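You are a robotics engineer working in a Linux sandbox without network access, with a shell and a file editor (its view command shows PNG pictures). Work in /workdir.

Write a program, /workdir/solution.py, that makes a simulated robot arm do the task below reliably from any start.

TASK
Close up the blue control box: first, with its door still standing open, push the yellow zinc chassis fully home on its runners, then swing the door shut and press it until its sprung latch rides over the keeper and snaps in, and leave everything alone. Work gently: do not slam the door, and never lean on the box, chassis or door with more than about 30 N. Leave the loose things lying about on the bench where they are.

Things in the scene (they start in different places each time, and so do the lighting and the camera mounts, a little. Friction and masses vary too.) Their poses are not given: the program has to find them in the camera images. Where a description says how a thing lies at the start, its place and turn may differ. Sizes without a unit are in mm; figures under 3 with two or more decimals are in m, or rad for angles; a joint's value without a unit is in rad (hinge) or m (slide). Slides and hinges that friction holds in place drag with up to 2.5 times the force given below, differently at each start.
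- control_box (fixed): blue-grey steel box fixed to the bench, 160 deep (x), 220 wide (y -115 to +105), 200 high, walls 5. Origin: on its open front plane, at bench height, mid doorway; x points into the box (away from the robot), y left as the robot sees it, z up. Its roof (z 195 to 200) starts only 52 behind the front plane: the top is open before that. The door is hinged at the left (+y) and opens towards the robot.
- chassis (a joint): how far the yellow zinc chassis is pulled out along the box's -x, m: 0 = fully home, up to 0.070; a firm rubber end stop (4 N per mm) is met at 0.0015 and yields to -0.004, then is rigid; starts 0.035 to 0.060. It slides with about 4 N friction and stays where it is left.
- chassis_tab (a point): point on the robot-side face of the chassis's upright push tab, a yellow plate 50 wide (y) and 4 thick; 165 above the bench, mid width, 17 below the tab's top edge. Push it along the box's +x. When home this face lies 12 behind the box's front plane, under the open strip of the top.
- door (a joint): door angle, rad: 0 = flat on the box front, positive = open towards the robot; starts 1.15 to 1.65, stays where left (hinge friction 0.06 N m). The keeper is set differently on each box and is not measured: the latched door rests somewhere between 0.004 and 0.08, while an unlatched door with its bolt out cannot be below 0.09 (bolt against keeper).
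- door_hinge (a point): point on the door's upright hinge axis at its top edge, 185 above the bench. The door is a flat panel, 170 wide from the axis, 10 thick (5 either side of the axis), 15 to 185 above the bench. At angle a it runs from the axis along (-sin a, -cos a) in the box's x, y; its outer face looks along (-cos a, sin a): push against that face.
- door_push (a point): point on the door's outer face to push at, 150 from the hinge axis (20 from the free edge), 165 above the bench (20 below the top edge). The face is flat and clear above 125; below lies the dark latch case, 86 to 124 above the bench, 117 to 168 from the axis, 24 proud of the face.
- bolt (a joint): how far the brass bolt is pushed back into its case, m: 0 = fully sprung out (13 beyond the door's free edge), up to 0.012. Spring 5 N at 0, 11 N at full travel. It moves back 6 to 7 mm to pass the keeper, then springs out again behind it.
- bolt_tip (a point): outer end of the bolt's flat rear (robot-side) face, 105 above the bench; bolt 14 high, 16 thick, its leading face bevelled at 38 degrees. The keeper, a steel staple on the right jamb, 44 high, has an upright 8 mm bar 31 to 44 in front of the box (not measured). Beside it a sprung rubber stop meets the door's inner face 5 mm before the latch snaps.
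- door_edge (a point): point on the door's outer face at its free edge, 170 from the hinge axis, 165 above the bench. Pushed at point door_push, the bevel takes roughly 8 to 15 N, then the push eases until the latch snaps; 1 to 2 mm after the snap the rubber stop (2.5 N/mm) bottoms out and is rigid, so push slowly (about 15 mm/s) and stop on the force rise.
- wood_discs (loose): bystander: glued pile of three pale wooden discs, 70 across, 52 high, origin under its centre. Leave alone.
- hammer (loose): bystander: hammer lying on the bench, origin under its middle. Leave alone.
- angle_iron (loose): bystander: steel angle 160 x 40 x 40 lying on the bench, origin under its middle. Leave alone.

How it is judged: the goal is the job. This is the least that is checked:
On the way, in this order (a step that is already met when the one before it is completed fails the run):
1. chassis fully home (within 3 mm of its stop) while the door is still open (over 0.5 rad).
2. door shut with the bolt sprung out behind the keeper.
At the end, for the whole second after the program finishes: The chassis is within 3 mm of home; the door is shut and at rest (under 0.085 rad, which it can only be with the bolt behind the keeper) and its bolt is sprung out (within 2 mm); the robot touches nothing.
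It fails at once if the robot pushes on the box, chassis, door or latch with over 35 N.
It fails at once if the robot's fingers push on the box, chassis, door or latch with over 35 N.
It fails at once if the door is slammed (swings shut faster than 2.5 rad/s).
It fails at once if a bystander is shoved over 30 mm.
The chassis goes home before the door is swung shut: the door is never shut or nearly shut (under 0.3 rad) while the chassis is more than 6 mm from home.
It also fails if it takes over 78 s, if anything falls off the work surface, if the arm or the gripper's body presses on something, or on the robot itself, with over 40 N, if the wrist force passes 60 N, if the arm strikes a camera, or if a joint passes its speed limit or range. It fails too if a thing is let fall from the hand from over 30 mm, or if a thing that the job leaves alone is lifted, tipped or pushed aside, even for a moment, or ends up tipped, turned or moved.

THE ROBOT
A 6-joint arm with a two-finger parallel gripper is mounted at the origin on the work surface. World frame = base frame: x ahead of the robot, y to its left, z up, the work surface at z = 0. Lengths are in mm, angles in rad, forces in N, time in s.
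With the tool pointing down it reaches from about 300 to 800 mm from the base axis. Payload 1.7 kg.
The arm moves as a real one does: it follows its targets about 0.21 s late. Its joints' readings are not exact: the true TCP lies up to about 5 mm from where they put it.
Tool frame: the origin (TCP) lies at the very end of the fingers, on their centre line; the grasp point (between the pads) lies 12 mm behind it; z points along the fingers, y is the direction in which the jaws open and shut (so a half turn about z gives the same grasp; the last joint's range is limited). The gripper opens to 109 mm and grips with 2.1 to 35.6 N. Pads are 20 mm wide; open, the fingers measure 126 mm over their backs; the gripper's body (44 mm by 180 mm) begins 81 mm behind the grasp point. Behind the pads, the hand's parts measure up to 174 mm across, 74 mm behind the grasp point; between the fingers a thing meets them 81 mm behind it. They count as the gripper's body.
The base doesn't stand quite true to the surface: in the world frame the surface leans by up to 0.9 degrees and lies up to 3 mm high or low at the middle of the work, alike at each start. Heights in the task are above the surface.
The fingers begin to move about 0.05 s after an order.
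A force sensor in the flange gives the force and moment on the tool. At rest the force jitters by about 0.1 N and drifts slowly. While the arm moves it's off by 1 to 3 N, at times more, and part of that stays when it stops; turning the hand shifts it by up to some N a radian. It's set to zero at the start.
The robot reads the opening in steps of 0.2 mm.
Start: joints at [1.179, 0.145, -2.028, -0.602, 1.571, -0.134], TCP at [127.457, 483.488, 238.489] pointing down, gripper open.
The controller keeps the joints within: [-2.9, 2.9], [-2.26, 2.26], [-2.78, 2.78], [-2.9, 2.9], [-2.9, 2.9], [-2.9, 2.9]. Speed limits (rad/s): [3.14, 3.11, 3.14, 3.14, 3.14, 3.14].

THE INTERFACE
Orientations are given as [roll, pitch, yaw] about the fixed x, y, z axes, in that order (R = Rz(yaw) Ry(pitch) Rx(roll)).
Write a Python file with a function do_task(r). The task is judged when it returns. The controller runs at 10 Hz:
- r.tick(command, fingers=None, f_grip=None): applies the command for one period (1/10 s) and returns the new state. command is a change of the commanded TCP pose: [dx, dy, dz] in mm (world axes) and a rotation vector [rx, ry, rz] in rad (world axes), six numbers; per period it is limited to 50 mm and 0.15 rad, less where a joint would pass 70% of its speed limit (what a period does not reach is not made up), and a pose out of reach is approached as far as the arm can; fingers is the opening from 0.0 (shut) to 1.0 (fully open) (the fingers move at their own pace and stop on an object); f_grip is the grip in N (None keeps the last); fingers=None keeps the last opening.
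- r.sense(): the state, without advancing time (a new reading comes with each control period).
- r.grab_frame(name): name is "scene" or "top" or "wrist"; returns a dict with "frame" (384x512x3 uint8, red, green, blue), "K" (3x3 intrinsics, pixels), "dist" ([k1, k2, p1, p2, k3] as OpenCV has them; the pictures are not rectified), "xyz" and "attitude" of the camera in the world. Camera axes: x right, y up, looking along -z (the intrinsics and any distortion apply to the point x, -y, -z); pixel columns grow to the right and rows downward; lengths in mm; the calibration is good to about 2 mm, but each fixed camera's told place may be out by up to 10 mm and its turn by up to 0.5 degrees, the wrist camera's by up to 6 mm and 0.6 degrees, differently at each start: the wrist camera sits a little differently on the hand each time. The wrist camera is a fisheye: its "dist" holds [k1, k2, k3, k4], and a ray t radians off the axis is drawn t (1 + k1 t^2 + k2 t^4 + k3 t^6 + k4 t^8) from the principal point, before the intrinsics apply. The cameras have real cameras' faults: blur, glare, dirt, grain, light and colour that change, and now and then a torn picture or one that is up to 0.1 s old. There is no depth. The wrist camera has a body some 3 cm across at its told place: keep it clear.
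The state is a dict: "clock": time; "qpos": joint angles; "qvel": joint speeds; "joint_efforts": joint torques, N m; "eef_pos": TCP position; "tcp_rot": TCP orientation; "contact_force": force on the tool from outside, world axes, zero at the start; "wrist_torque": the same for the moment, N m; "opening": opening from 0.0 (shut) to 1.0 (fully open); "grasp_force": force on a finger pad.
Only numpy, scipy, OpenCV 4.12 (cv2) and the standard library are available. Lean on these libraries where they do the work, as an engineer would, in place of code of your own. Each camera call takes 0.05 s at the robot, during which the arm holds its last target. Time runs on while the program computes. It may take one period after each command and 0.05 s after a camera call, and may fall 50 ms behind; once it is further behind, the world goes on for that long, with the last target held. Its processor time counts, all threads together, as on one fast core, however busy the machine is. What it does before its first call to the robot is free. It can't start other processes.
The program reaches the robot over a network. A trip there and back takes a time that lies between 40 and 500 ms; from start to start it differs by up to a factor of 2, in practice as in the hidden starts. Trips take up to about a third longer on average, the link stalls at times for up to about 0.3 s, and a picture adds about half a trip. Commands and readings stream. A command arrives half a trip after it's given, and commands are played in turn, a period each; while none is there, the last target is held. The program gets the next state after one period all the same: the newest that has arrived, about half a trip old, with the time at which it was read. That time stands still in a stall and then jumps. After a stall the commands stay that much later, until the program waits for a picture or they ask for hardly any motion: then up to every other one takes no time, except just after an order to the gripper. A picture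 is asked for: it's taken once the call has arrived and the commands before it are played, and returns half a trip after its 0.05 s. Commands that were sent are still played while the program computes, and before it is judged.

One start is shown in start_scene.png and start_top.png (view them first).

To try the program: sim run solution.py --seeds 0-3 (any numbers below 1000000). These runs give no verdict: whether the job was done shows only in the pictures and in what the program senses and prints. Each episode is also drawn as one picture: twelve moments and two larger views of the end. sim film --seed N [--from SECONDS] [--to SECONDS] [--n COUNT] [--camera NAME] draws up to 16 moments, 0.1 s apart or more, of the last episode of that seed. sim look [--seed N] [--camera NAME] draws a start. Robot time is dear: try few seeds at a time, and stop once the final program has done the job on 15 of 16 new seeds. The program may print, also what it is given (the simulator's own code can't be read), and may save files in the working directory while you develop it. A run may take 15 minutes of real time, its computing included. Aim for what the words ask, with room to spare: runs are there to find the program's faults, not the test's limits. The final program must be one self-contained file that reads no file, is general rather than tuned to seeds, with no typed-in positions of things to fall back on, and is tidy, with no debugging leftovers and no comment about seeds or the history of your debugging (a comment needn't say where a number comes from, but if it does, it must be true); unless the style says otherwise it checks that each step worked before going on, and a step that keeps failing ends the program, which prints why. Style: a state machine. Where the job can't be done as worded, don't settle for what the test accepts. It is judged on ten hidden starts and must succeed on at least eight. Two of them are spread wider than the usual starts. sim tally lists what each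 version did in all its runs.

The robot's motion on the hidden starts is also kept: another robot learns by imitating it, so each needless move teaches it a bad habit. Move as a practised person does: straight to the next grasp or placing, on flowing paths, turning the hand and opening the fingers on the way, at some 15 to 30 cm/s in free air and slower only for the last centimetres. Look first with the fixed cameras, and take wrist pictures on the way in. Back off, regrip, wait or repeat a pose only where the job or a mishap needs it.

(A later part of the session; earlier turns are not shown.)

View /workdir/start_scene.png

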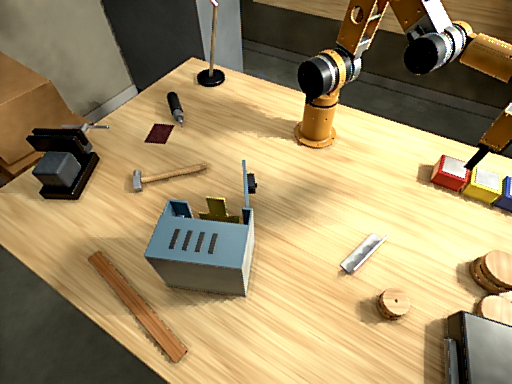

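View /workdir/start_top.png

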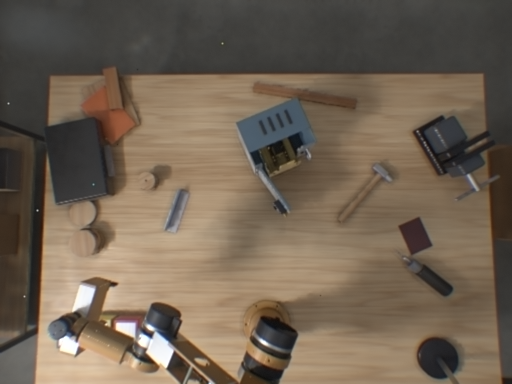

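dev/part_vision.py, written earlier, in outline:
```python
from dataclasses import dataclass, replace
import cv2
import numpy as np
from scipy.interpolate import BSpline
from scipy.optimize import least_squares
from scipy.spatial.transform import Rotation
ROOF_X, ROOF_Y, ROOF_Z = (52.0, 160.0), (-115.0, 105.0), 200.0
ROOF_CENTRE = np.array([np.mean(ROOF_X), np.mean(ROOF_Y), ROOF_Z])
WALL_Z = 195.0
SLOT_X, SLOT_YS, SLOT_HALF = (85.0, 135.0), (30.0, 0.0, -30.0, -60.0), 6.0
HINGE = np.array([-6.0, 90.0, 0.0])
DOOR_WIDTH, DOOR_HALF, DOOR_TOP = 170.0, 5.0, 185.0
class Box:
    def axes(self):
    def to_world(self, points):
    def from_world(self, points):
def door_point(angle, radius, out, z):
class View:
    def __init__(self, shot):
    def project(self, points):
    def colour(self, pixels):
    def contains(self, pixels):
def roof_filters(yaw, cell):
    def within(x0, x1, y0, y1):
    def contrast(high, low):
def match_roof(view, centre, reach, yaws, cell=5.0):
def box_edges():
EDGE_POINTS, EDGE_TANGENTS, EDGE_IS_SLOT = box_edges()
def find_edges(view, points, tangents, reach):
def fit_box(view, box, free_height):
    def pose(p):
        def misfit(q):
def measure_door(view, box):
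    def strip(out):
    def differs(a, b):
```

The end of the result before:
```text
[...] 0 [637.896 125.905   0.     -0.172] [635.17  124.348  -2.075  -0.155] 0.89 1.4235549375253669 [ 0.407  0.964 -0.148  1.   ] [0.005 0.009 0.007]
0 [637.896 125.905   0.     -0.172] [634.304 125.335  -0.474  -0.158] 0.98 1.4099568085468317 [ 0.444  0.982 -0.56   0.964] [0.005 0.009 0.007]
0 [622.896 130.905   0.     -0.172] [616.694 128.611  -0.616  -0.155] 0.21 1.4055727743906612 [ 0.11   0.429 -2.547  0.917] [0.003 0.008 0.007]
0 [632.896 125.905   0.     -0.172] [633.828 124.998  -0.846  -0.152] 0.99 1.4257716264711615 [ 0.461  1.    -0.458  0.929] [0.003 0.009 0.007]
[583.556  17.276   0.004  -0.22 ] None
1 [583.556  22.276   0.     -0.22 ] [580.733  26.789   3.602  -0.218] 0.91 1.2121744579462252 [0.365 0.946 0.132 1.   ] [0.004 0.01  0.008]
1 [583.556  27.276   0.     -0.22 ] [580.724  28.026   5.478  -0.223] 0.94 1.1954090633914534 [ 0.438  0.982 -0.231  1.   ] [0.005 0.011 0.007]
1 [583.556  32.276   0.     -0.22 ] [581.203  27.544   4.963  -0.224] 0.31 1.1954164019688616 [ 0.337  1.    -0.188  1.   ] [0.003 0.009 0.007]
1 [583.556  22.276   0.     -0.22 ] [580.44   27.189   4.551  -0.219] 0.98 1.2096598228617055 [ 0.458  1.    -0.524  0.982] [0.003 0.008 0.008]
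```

```bash
cd /workdir; cat > dev/harness.py <<'E'


# ---- development recorder (not part of the solution)
import pickle as _pk, os as _os
_real_task = do_task
class _Rec:
    def __init__(s,r): s.r=r; s.log=[]; s.shots=[]; s.cmd=np.array(r.sense()['eef_pos'],float); s.notes=[]
    def sense(s): return s.r.sense()
    def tick(s,c,fingers=None,f_grip=None):
        st=s.r.tick(c,fingers=fingers,f_grip=f_grip); s.cmd=s.cmd+np.asarray(c)[:3]; s.log.append((s.cmd,st)); return st
    def grab_frame(s,n):
        f=s.r.grab_frame(n); s.shots.append((n,len(s.log),f,s.r.sense())); return f
_JOB=[]
def do_task(r):
    rec=_Rec(r)
    try: _real_task(rec)
    finally:
        i=0
        while True:
            try: fh=open(f'/workdir/data/run_{i}.pkl','xb'); break
            except FileExistsError: i+=1
        box=_JOB[0].box if _JOB and _JOB[0].box else None
        _pk.dump(dict(log=rec.log,shots=rec.shots,box=box and (box.x,box.y,box.z,box.yaw)),fh); fh.close(); print('saved run',i)
if 'Job' in globals():
    _oi=Job.__init__
    def _ni(s,*a): _oi(s,*a); _JOB.append(s)
    Job.__init__=_ni
E
cat > dev/part_probe.py <<'E'

class Arm:
    def __init__(self, robot):
        self.robot = robot
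        self.state = robot.sense()
        self.target = np.array(self.state["eef_pos"], float)
        self.attitude = Rotation.from_euler("xyz", self.state["tcp_rot"])
    def step(self, target, attitude=None):
        turn = np.zeros(3)
        if attitude is not None:
            turn = (attitude * self.attitude.inv()).as_rotvec()
            self.attitude = attitude
        self.state = self.robot.tick(np.r_[target - self.target, turn], fingers=0.0)
        self.target = np.array(target)
    def glide(self, corners, speed, v0=0.0, v1=0.0, yaw=None):
        corners = np.vstack([self.target, corners])
        k = min(2, len(corners) - 1)
        knots = np.r_[[0] * k, np.linspace(0, 1, len(corners) - k + 1), [1] * k]
        path = BSpline(knots, corners, k)(np.linspace(0, 1, 200))
        s = np.r_[0, np.cumsum(np.linalg.norm(np.diff(path, axis=0), axis=1))]
        v = np.minimum(speed, np.sqrt(np.minimum(v0**2 + 2 * 400 * s, v1**2 + 2 * 400 * (s[-1] - s))))
        t = np.r_[0, np.cumsum(2 * np.diff(s) / (v[1:] + v[:-1]))]
        n = int(np.ceil(t[-1] / .1))
        a0 = self.attitude
        for u in np.arange(1, n + 1) / n:
            att = None
            if yaw is not None:
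                w = (Rotation.from_euler("xyz", [np.pi, 0, yaw]) * a0.inv()).as_rotvec()
                att = Rotation.from_rotvec(w * np.interp(u * t[-1], t, s) / s[-1]) * a0
            self.step(np.array([np.interp(u * t[-1], t, c) for c in path.T]), att)
class Job:
    def __init__(s): s.box=None
def do_task(r):
    J=Job(); arm=Arm(r)
    v=View(r.grab_frame('top')); b,q=fit_box(v,match_roof(v,(650,0),(280,400),np.arange(-1,1.01,.08)),False); print(b,q)
    arm.glide(b.to_world([[-110,160,260],[-90,0,235]]),280,yaw=b.yaw)
    v=View(r.grab_frame('wrist')); b,q=fit_box(v,match_roof(v,b.to_world(ROOF_CENTRE)[:2],(35,35),[b.yaw]),True); a=measure_door(v,b); print(b,q,a)
    J.box=b
    if q<.6 or a is None: return
    arm.glide(b.to_world([[-85,0,163],[-70,0,163]]),150,v1=40)
    F=lambda: -np.dot(arm.state['contact_force'],b.axes[0])
    arm.glide(b.to_world([[-10,0,163]]),40,40,10)
    f0=F()
    for k in range(120):
        arm.step(arm.target+b.axes[0]*.5)
        if F()>max(f0+7,12): break
    for k in range(8): arm.step(arm.target)
    r.grab_frame('wrist')
    arm.glide(b.to_world([[-30,0,163],[-40,0,225],door_point(a,145,35,235),door_point(a,145,35,163)]),220)
    A=np.linspace(a+.14,.25,12)
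    arm.glide(b.to_world(door_point(A,145,15,163)),120,0,20)
    a=.25
    for k in range(200):
        a-=(1.0 if F()<3.5 else .5)/145
        arm.step(b.to_world(door_point(a,145,15,163)))
        if F()>21: break
    for k in range(8): arm.step(arm.target)
    r.grab_frame('wrist')
    for k in range(30):
        a+=.7/145
        arm.step(b.to_world(door_point(a,145,15,163)))
    arm.glide(b.to_world([[-70,-50,165],[-80,-40,235]]),150)
    for k in range(3): arm.step(arm.target)
    v=View(r.grab_frame('wrist')); b,q=fit_box(v,b,True); a=measure_door(v,b); print(b,q,a)
E
cat dev/part_vision.py dev/part_probe.py dev/harness.py > dev/try.py; sim run dev/try.py --seeds 3
cat > dev/show.py <<'E'
import sys,pickle; sys.path.insert(0,'dev')
from part_vision import *
np.set_printoptions(precision=1,suppress=True,linewidth=200,floatmode='fixed')
d=pickle.load(open(f'data/run_{sys.argv[1]}.pkl','rb')); b=Box(*d['box'])
lo=int(sys.argv[2]) if len(sys.argv)>2 else 0; hi=int(sys.argv[3]) if len(sys.argv)>3 else 9999
sh={s[1] for s in d['shots']}
for k,(c,s) in enumerate(d['log']):
    if lo<=k<hi: print(k,'%.2f'%s['clock'],b.from_world(c),b.from_world(s['eef_pos']),-s['contact_force']@b.axes.T,'PIC' if k+1 in sh else '')
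E
python3 dev/show.py 0 25
```

```text
seed 3: ran (24.13 s, 0.06 s of it while the program computed)
  peaks (forces smoothed over 0.04 s; joint_speed as a share of its limit): {'wrist_N': 58.04, 'joint_speed': 0.19}
  printed:
    Box(x=np.float64(583.5562280292255), y=np.float64(17.275680831657045), z=np.float64(0.004095139829741073), yaw=np.float64(-0.21990919171242815)) 0.8625
    Box(x=np.float64(581.1592862537091), y=np.float64(26.630314084654128), z=np.float64(3.9083715632481), yaw=np.float64(-0.22423830265390265)) 0.95625 1.2052873591612236
    Box(x=np.float64(580.5024186996743), y=np.float64(28.164161025808234), z=np.float64(5.72329322747422), yaw=np.float64(-0.22264824951328752)) 0.94375 0.06211351103605428
    saved run 0
seed 3 drawn, picture: /workdir/pics/film_11_3.png
1 run
25 2.82 [-88.9   7.7 233.6] [-122.6   67.8  240.7] [-0.6  0.8  0.6] 
26 2.92 [-86.8  -1.5 232.2] [-109.7   47.0  238.6] [-0.3  1.6  1.3] 
27 3.03 [-85.8  -7.1 231.4] [-100.3   28.8  236.8] [-0.0  2.2  1.1] 
28 3.12 [-85.6  -9.0 231.1] [-94.1  16.1 236.6] [1.5 1.1 1.1] PIC
29 3.48 [-85.6  -8.7 229.2] [-85.9  -6.6 232.8] [-0.5  1.1  0.1] 
30 3.58 [-85.5  -8.0 223.5] [-85.7  -7.6 232.4] [0.1 1.2 0.3] 
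31 3.67 [-85.2  -6.7 214.1] [-85.5  -7.8 232.0] [-0.1  1.5  0.3] 
32 3.77 [-84.4  -5.0 201.0] [-85.3  -7.9 230.4] [-0.5  1.3 -0.2] 
33 3.88 [-82.7  -3.1 186.6] [-84.9  -7.8 226.1] [-0.0  1.5 -0.0] 
34 3.99 [-79.6  -1.4 173.7] [-84.1  -7.7 216.4] [-1.0  2.1 -0.6] 
35 4.09 [-75.1  -0.3 165.4] [-83.1  -6.8 204.8] [-0.1  1.7 -0.9] 
36 4.18 [-70.0   0.0 163.0] [-81.8  -5.4 192.7] [-1.1  1.1  1.3] 
37 4.28 [-66.2   0.0 163.0] [-80.0  -4.0 180.3] [-0.7  1.5  0.1] 
38 4.39 [-62.4  -0.0 163.0] [-76.8  -2.8 170.3] [-0.1  2.0  0.1] 
39 4.48 [-58.5   0.0 163.0] [-75.3  -2.0 163.8] [0.2 1.2 0.3] 
40 4.58 [-54.7  -0.0 163.0] [-70.3  -1.0 162.8] [-0.2  1.5 -0.1] 
41 4.67 [-50.9  -0.0 163.0] [-65.4  -0.1 163.9] [0.0 1.5 0.4] 
42 4.78 [-47.1  -0.0 163.0] [-60.0   0.8 165.1] [-0.1  2.3  0.5] 
43 4.88 [-43.3  -0.0 163.0] [-55.7   1.6 165.5] [0.2 1.2 0.4] 
44 4.96 [-39.4  -0.0 163.0] [-53.4   2.0 165.0] [0.3 1.7 0.8] 
45 5.08 [-35.6  -0.0 163.0] [-49.2   2.2 164.7] [ 5.6  1.4 -5.0] 
46 5.19 [-31.8  -0.0 163.0] [-45.1   2.2 164.7] [ 6.5  0.4 -5.3] 
47 5.29 [-28.0  -0.0 163.0] [-41.3   2.2 164.7] [ 6.1  0.4 -4.6] 
48 5.38 [-24.2   0.0 163.0] [-37.7   2.3 164.7] [ 5.8  0.5 -5.4] 
49 5.47 [-20.3  -0.0 163.0] [-34.2   2.3 164.8] [ 6.6  0.1 -4.8] 
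50 5.58 [-16.5  -0.0 163.0] [-30.4   2.3 164.8] [ 6.1  0.1 -5.5] 
51 5.69 [-12.7  -0.0 163.0] [-25.9   2.4 164.9] [ 6.7 -0.1 -5.8] 
52 5.77 [-10.0  -0.0 163.0] [-23.0   2.4 164.9] [ 6.6  0.0 -5.9] 
53 5.88 [ -9.5  -0.0 163.0] [-18.5   2.4 165.0] [ 7.3 -0.9 -5.2] 
54 5.99 [ -9.0  -0.0 163.0] [-14.5   2.5 165.0] [ 6.9 -0.5 -5.7] 
55 6.08 [ -8.5  -0.0 163.0] [-12.0   2.5 165.0] [ 5.9 -0.3 -6.0] 
56 6.18 [ -8.0  -0.0 163.0] [-10.1   2.5 165.0] [ 5.6 -0.5 -5.9] 
57 6.27 [ -7.5  -0.0 163.0] [ -9.3   2.5 165.0] [ 6.0 -0.8 -5.6] 
58 6.39 [ -7.0  -0.0 163.0] [ -8.5   2.5 165.1] [ 5.8 -0.7 -5.3] 
59 6.48 [ -6.5  -0.0 163.0] [ -8.0   2.5 165.1] [ 5.9 -0.5 -5.7] 
60 6.59 [ -6.0  -0.0 163.0] [ -7.4   2.5 165.0] [ 5.7 -0.8 -5.9] 
61 6.68 [ -5.5  -0.0 163.0] [ -7.0   2.5 165.0] [ 6.2 -0.9 -5.7] 
62 6.78 [ -5.0  -0.0 163.0] [ -6.5   2.5 165.0] [ 5.7 -0.6 -5.6] 
63 6.88 [ -4.5  -0.0 163.0] [ -5.9   2.6 165.1] [ 6.0 -0.5 -5.3] 
64 6.98 [ -4.0  -0.0 163.0] [ -5.4   2.6 165.1] [ 6.0 -0.8 -5.4] 
65 7.09 [ -3.5  -0.0 163.0] [ -4.9   2.6 165.1] [ 5.6 -0.3 -5.6] 
66 7.19 [ -3.0  -0.0 163.0] [ -4.4   2.6 165.1] [ 6.0 -0.3 -5.3] 
67 7.29 [ -2.5  -0.0 163.0] [ -3.9   2.6 165.1] [ 6.1 -0.0 -5.2] 
68 7.32 [ -2.0  -0.0 163.0] [ -3.8   2.6 165.1] [ 6.1 -0.4 -5.2] 
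69 7.46 [ -1.5  -0.0 163.0] [ -3.1   2.6 165.1] [ 6.2 -0.3 -5.1] 
70 7.59 [ -1.0  -0.0 163.0] [ -2.4   2.6 165.1] [ 5.8 -0.2 -5.2] 
71 7.69 [ -0.5  -0.0 163.0] [ -2.0   2.6 165.1] [ 5.9 -0.4 -5.2] 
72 7.78 [ -0.0  -0.0 163.0] [ -1.6   2.6 165.1] [ 5.8 -0.3 -5.2] 
73 7.88 [  0.5  -0.0 163.0] [ -1.1   2.6 165.1] [ 5.7 -0.4 -5.7] 
74 7.98 [  1.0  -0.0 163.0] [ -0.6   2.6 165.1] [ 6.0 -0.5 -5.3] 
75 8.08 [  1.5  -0.0 163.0] [ -0.1   2.6 165.1] [ 6.1 -0.4 -5.7] 
76 8.18 [  2.0  -0.0 163.0] [  0.4   2.6 165.1] [ 7.6  0.3 -6.7] 
77 8.28 [  2.5  -0.0 163.0] [  0.7   2.6 165.1] [ 9.4 -0.1 -7.6] 
78 8.38 [  3.0  -0.0 163.0] [  1.1   2.6 165.1] [10.5  0.4 -8.6] 
79 8.48 [  3.5  -0.0 163.0] [  1.5   2.6 165.1] [12.0  0.6 -9.6] 
80 8.57 [  4.0  -0.0 163.0] [  1.9   2.6 165.1] [ 13.1   0.8 -10.3] 
81 8.68 [  4.5  -0.0 163.0] [  2.3   2.7 165.1] [ 14.7   0.7 -11.3] 
82 8.79 [  4.5  -0.0 163.0] [  2.8   2.7 165.1] [ 16.5   0.9 -12.6] 
83 8.88 [  4.5  -0.0 163.0] [  3.1   2.7 165.1] [ 17.8   1.6 -13.3] 
84 8.98 [  4.5  -0.0 163.0] [  3.5   2.7 165.1] [ 18.6   1.6 -14.4] 
85 9.09 [  4.5  -0.0 163.0] [  3.7   2.7 165.1] [ 20.0   1.7 -15.0] 
86 9.19 [  4.5  -0.0 163.0] [  3.8   2.7 165.1] [ 20.1   1.9 -15.1] 
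87 9.29 [  4.5  -0.0 163.0] [  3.8   2.7 165.1] [ 20.4   1.8 -15.1] 
88 9.39 [  4.5  -0.0 163.0] [  3.9   2.7 165.1] [ 20.3   1.8 -15.0] 
89 9.47 [  4.5  -0.0 163.0] [  3.8   2.7 165.1] [ 20.4   1.8 -15.2] PIC
90 9.88 [  2.5  -0.0 163.0] [  3.9   2.7 165.1] [ 20.6   1.9 -15.1] 
91 9.97 [ -3.5  -0.0 163.5] [  3.9   2.7 165.1] [ 20.5   1.6 -15.0] 
92 10.07 [-13.2  -0.0 165.7] [  3.9   2.7 165.1] [ 20.2   1.6 -15.1] 
93 10.18 [-25.0  -0.0 172.8] [  3.2   2.5 164.5] [ 6.4  0.4 -5.5] 
94 10.28 [-33.8  -0.0 188.3] [ -2.4   1.5 161.9] [-1.7  2.0  0.7] 
95 10.38 [-40.9   2.3 208.0] [-11.0   0.2 163.5] [-0.3  0.6  1.2] 
96 10.45 [-56.6  10.9 220.4] [-17.3  -0.8 169.6] [0.7 2.2 2.1] 
97 10.58 [-74.6  21.7 226.6] [-27.7  -0.5 187.7] [-1.1  1.5  1.7] 
98 10.66 [-93.2  33.1 229.6] [-34.1   1.4 199.9] [-0.3  2.1  1.5] 
99 10.78 [-111.8   44.7  229.9] [-49.7   9.2 217.3] [0.4 1.4 1.1] 
100 10.88 [-129.7   55.8  224.2] [-66.1  18.8 225.8] [-0.5  1.4  1.3] 
101 10.96 [-143.5   64.4  210.5] [-79.4  26.9 229.6] [-0.1  1.8 -0.1] 
102 11.07 [-150.3   68.6  194.5] [-101.4   39.8  230.5] [-0.2  0.7  1.1] 
103 11.16 [-152.9   70.2  180.9] [-116.8   48.7  226.7] [0.1 1.1 0.7] 
104 11.27 [-153.7   70.7  171.0] [-132.4   58.7  217.1] [0.4 1.7 1.5] 
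105 11.38 [-153.9   70.9  165.1] [-142.5   64.9  205.8] [-0.7  0.7 -0.6] 
106 11.47 [-153.9   70.9  163.0] [-147.1   67.8  195.0] [0.7 1.9 0.4] 
107 11.57 [-152.0   70.8  163.0] [-150.1   69.2  183.4] [ 0.7  0.8 -0.1] 
108 11.66 [-149.5   65.6  163.0] [-151.6   69.8  175.2] [-0.9  2.0  0.2] 
109 11.76 [-147.5   55.9  163.0] [-152.2   70.2  169.7] [-0.5  1.7  0.6] 
110 11.88 [-144.3   44.4  163.0] [-151.8   70.5  166.5] [-0.7  1.4  0.2] 
111 11.97 [-140.1   33.2  163.0] [-151.0   68.9  165.3] [-0.2  0.8  0.8] 
112 12.07 [-134.9   22.4  163.0] [-149.1   61.9  164.0] [-0.6  1.7  0.9] 
113 12.18 [-129.0   12.1  163.0] [-146.4   52.0  162.2] [ 1.2 -3.6 -3.2] 
114 12.28 [-122.2    2.2  163.0] [-142.4   40.9  162.3] [-0.3 -0.7 -0.0] 
115 12.38 [-114.6   -7.0  163.0] [-137.8   29.9  162.8] [-0.0 -1.5  0.8] 
116 12.47 [-106.3  -15.6  163.0] [-133.2   19.1  162.9] [-0.2 -0.1  0.5] 
117 12.57 [-97.3 -23.4 163.0] [-127.4    8.9  164.0] [ 0.7 -0.4  2.6] 
118 12.68 [-87.7 -30.5 163.0] [-118.9   -0.3  165.6] [ 1.2 -0.2  1.6] 
119 12.78 [-77.5 -36.8 163.0] [-110.2   -9.0  165.6] [-0.2 -0.9  0.3] 
120 12.88 [-67.3 -42.0 163.0] [-101.6  -17.3  165.2] [ 0.4 -0.5 -0.3] 
121 12.98 [-60.1 -45.2 163.0] [-92.0 -25.5 164.5] [-0.0 -1.2 -0.3] 
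122 13.07 [-56.4 -46.8 163.0] [-83.3 -31.7 164.1] [ 0.5  0.6 -0.6] 
123 13.16 [-55.5 -47.1 163.0] [-75.2 -36.6 163.9] [ 0.6 -0.4  0.5] 
124 13.27 [-54.5 -47.5 163.0] [-66.2 -41.5 163.6] [1.4 1.1 1.0] 
125 13.36 [-53.6 -47.8 163.0] [-61.0 -44.2 163.5] [ 0.2  0.6 -0.3] 
126 13.48 [-52.6 -48.1 163.0] [-57.2 -45.9 163.5] [0.1 0.5 0.5] 
127 13.56 [-51.7 -48.4 163.0] [-56.0 -46.4 163.6] [0.9 0.7 1.8] 
128 13.67 [-50.7 -48.7 163.0] [-54.6 -46.9 163.8] [0.6 0.6 1.1] 
129 13.78 [-49.7 -49.1 163.0] [-53.4 -47.3 163.9] [0.9 1.1 0.5] 
130 13.88 [-48.8 -49.4 163.0] [-52.3 -47.7 163.9] [0.8 1.0 0.9] 
131 13.97 [-47.8 -49.6 163.0] [-51.2 -48.0 163.9] [1.1 0.3 0.8] 
132 14.07 [-46.9 -49.9 163.0] [-50.2 -48.4 164.0] [1.6 0.4 0.3] 
133 14.17 [-45.9 -50.2 163.0] [-49.3 -48.7 163.9] [1.1 0.3 0.3] 
134 14.25 [-44.9 -50.5 163.0] [-48.5 -48.9 163.9] [0.9 0.3 0.4] 
135 14.35 [-44.0 -50.7 163.0] [-47.5 -49.2 163.9] [0.4 0.7 0.3] 
136 14.46 [-43.0 -51.0 163.0] [-46.5 -49.6 163.9] [0.7 0.5 0.2] 
137 14.57 [-42.0 -51.3 163.0] [-45.4 -49.9 163.9] [1.1 0.8 0.2] 
138 14.68 [-41.0 -51.5 163.0] [-44.5 -50.1 163.9] [1.2 0.9 0.5] 
139 14.78 [-40.1 -51.7 163.0] [-43.5 -50.4 163.8] [1.0 0.5 0.2] 
140 14.88 [-39.1 -52.0 163.0] [-42.6 -50.7 163.8] [1.0 0.8 0.3] 
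141 14.93 [-38.1 -52.2 163.0] [-42.0 -50.8 163.8] [1.1 0.9 0.1] 
142 14.93 [-37.1 -52.4 163.0] [-42.0 -50.8 163.8] [1.1 0.9 0.1] 
143 15.18 [-36.1 -52.6 163.0] [-40.2 -51.1 163.7] [ 9.3  0.2 -6.2] 
144 15.28 [-35.6 -52.7 163.0] [-39.5 -51.3 163.7] [10.2 -0.0 -6.4] 
145 15.38 [-35.2 -52.8 163.0] [-38.8 -51.4 163.7] [10.2 -0.6 -6.8] 
146 15.47 [-34.7 -52.9 163.0] [-38.1 -51.5 163.7] [10.5 -0.6 -6.5] 
147 15.57 [-34.2 -53.0 163.0] [-37.2 -51.6 163.8] [ 6.4 -0.7 -3.5] 
148 15.68 [-33.7 -53.1 163.0] [-36.2 -51.8 163.8] [ 3.8 -1.7 -2.1] 
149 15.78 [-33.2 -53.2 163.0] [-35.7 -51.8 163.8] [ 5.4 -1.9 -3.5] 
150 15.88 [-32.7 -53.3 163.0] [-35.3 -51.9 163.8] [ 6.8 -1.7 -4.4] 
151 15.97 [-32.2 -53.4 163.0] [-34.9 -51.9 163.8] [ 7.5 -1.7 -5.2] 
152 16.07 [-31.7 -53.5 163.0] [-34.4 -52.0 163.8] [ 9.3 -2.0 -5.3] 
153 16.18 [-31.2 -53.6 163.0] [-34.0 -52.0 163.8] [ 9.6 -1.7 -6.4] 
154 16.27 [-30.7 -53.7 163.0] [-33.6 -52.1 163.8] [10.0 -2.2 -6.7] 
155 16.38 [-30.2 -53.7 163.0] [-33.0 -52.1 163.8] [10.0 -2.1 -6.6] 
156 16.45 [-29.7 -53.8 163.0] [-32.7 -52.2 163.8] [10.1 -2.4 -6.6] 
157 16.57 [-29.2 -53.9 163.0] [-32.1 -52.3 163.8] [ 9.6 -2.6 -6.0] 
158 16.67 [-28.7 -54.0 163.0] [-31.6 -52.3 163.8] [ 9.0 -2.7 -5.6] 
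159 16.77 [-28.2 -54.1 163.0] [-30.9 -52.5 163.8] [ 7.7 -0.6 -3.2] 
160 16.88 [-27.7 -54.1 163.0] [-30.7 -52.6 163.7] [15.4 -2.1 -9.7] 
161 16.98 [-27.2 -54.2 163.0] [-30.5 -52.6 163.7] [ 17.0  -1.4 -10.9] 
162 17.06 [-26.7 -54.3 163.0] [-30.2 -52.6 163.7] [ 19.2  -0.8 -12.7] 
163 17.18 [-26.2 -54.4 163.0] [-30.1 -52.6 163.7] [ 25.8  -1.2 -17.6] 
164 17.27 [-26.2 -54.4 163.0] [-29.9 -52.7 163.6] [ 30.8  -0.9 -21.3] 
165 17.37 [-26.2 -54.4 163.0] [-29.8 -52.7 163.6] [ 35.9  -0.4 -25.2] 
166 17.45 [-26.2 -54.4 163.0] [-29.7 -52.7 163.6] [ 40.2   0.1 -28.3] 
167 17.57 [-26.2 -54.4 163.0] [-29.6 -52.7 163.6] [ 45.5   0.7 -32.1] 
168 17.67 [-26.2 -54.4 163.0] [-29.6 -52.7 163.5] [ 46.4   1.0 -32.8] 
169 17.77 [-26.2 -54.4 163.0] [-29.6 -52.7 163.5] [ 47.0   0.9 -33.2] 
170 17.88 [-26.2 -54.4 163.0] [-29.6 -52.7 163.5] [ 47.1   1.1 -33.3] 
171 17.97 [-26.2 -54.4 163.0] [-29.6 -52.7 163.5] [ 47.2   1.1 -33.5] PIC
172 18.31 [-26.9 -54.3 163.0] [-29.6 -52.7 163.5] [ 47.2   1.0 -33.4] 
173 18.42 [-27.6 -54.2 163.0] [-29.6 -52.7 163.5] [ 47.4   1.0 -33.5] 
174 18.51 [-28.3 -54.1 163.0] [-29.6 -52.7 163.5] [ 47.3   1.0 -33.4] 
175 18.62 [-29.0 -53.9 163.0] [-29.6 -52.7 163.5] [ 47.3   0.8 -33.5] 
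176 18.73 [-29.7 -53.8 163.0] [-29.6 -52.7 163.5] [ 47.0   0.8 -33.4] 
177 18.82 [-30.4 -53.7 163.0] [-29.6 -52.7 163.5] [ 47.3   1.1 -33.2] 
178 18.92 [-31.1 -53.6 163.0] [-29.6 -52.7 163.5] [ 44.1   0.8 -35.1] 
179 19.02 [-31.8 -53.5 163.0] [-29.8 -52.7 163.5] [ 37.2   0.2 -32.3] 
180 19.10 [-32.5 -53.3 163.0] [-29.9 -52.7 163.6] [ 29.8  -0.8 -27.8] 
181 19.22 [-33.2 -53.2 163.0] [-30.1 -52.7 163.6] [ 22.7  -1.8 -22.1] 
182 19.32 [-33.9 -53.1 163.0] [-30.3 -52.7 163.6] [ 15.1  -2.6 -17.1] 
183 19.42 [-34.6 -52.9 163.0] [-30.7 -52.7 163.6] [ 14.1  -2.6 -16.9] 
184 19.52 [-35.3 -52.8 163.0] [-31.8 -53.0 162.6] [-0.9  2.1  0.3] 
185 19.61 [-35.9 -52.7 163.0] [-32.9 -53.0 161.7] [-0.5  1.6  0.2] 
186 19.69 [-36.6 -52.5 163.0] [-33.8 -53.1 161.8] [-1.0  1.4  0.1] 
187 19.80 [-37.3 -52.4 163.0] [-34.5 -53.2 162.7] [-1.1  1.8  0.3] 
188 19.91 [-38.0 -52.2 163.0] [-35.2 -53.2 163.4] [-0.6  1.3  0.2] 
189 20.00 [-38.7 -52.1 163.0] [-35.9 -53.2 163.6] [-0.4  0.9 -0.2] 
190 20.12 [-39.4 -51.9 163.0] [-36.7 -53.2 163.7] [-0.5  1.8  0.8] 
191 20.23 [-40.1 -51.7 163.0] [-37.5 -52.7 163.7] [-0.4  1.4  0.4] 
192 20.30 [-40.7 -51.6 163.0] [-38.1 -52.3 163.8] [-0.2  1.5  0.7] 
193 20.42 [-41.4 -51.4 163.0] [-38.9 -51.7 163.8] [-0.4  1.9  0.9] 
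194 20.52 [-42.1 -51.2 163.0] [-39.6 -51.4 163.8] [-0.5  1.8  0.5] 
195 20.61 [-42.8 -51.1 163.0] [-40.3 -51.2 163.9] [-1.0  1.4  0.1] 
196 20.72 [-43.5 -50.9 163.0] [-41.0 -51.0 163.9] [-0.2  2.0  0.4] 
197 20.79 [-44.2 -50.7 163.0] [-41.5 -50.9 163.8] [-0.8  2.1  0.8] 
198 20.89 [-44.8 -50.5 163.0] [-42.2 -50.7 163.8] [-0.9  1.8  0.2] 
199 21.02 [-45.5 -50.3 163.0] [-43.1 -50.5 163.8] [-0.6  1.4  0.6] 
200 21.12 [-46.2 -50.1 163.0] [-43.7 -50.3 163.8] [-0.8  1.7  0.4] 
201 21.22 [-46.9 -49.9 163.0] [-44.4 -50.1 163.8] [-0.8  1.6  0.3] 
202 21.32 [-48.6 -49.9 163.3] [-45.1 -49.9 163.8] [-0.8  1.6  0.4] 
203 21.42 [-53.5 -49.7 165.1] [-45.8 -49.8 163.8] [-1.0  1.8  0.2] 
204 21.52 [-60.0 -49.0 170.9] [-46.7 -49.6 163.9] [-1.1  1.9  0.4] 
205 21.62 [-66.4 -47.6 181.2] [-48.5 -49.5 164.0] [-0.8  2.1  0.7] 
206 21.73 [-71.4 -45.8 194.2] [-52.3 -49.2 166.3] [-1.3  1.6 -0.4] 
207 21.82 [-75.0 -43.9 207.7] [-56.2 -48.6 171.7] [-1.1  2.0  0.1] 
208 21.93 [-77.5 -42.2 219.6] [-62.8 -47.3 180.8] [-0.1  1.0  0.7] 
209 22.02 [-79.0 -41.0 228.1] [-68.1 -46.0 190.8] [-0.3  0.8  1.3] 
210 22.10 [-79.7 -40.2 233.3] [-73.4 -44.7 199.3] [-0.2  1.7  1.1] 
211 22.21 [-80.0 -40.0 235.0] [-76.7 -42.8 212.4] [-0.5  1.6  0.9] 
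212 22.32 [-80.0 -40.0 235.0] [-78.9 -41.2 223.9] [0.8 1.0 0.1] 
213 22.41 [-80.0 -40.0 235.0] [-79.8 -40.5 229.4] [0.3 1.4 0.1] 
214 22.52 [-80.0 -40.0 235.0] [-80.1 -39.9 233.5] [-0.9  2.1 -0.0] PIC
```

View /workdir/pics/film_11_3.png

```bash
cd /workdir; python3 -c "
import pickle,cv2,numpy as np
d=pickle.load(open('data/run_0.pkl','rb'))
ims=[cv2.resize(s[2]['frame'][:,:,::-1],None,fx=1.8,fy=1.8,interpolation=cv2.INTER_CUBIC) for s in d['shots'][1:]]
cv2.imwrite('pics/a.png',np.vstack([np.hstack(ims[:2]),np.hstack(ims[2:])]))"
```

View /workdir/pics/a.png

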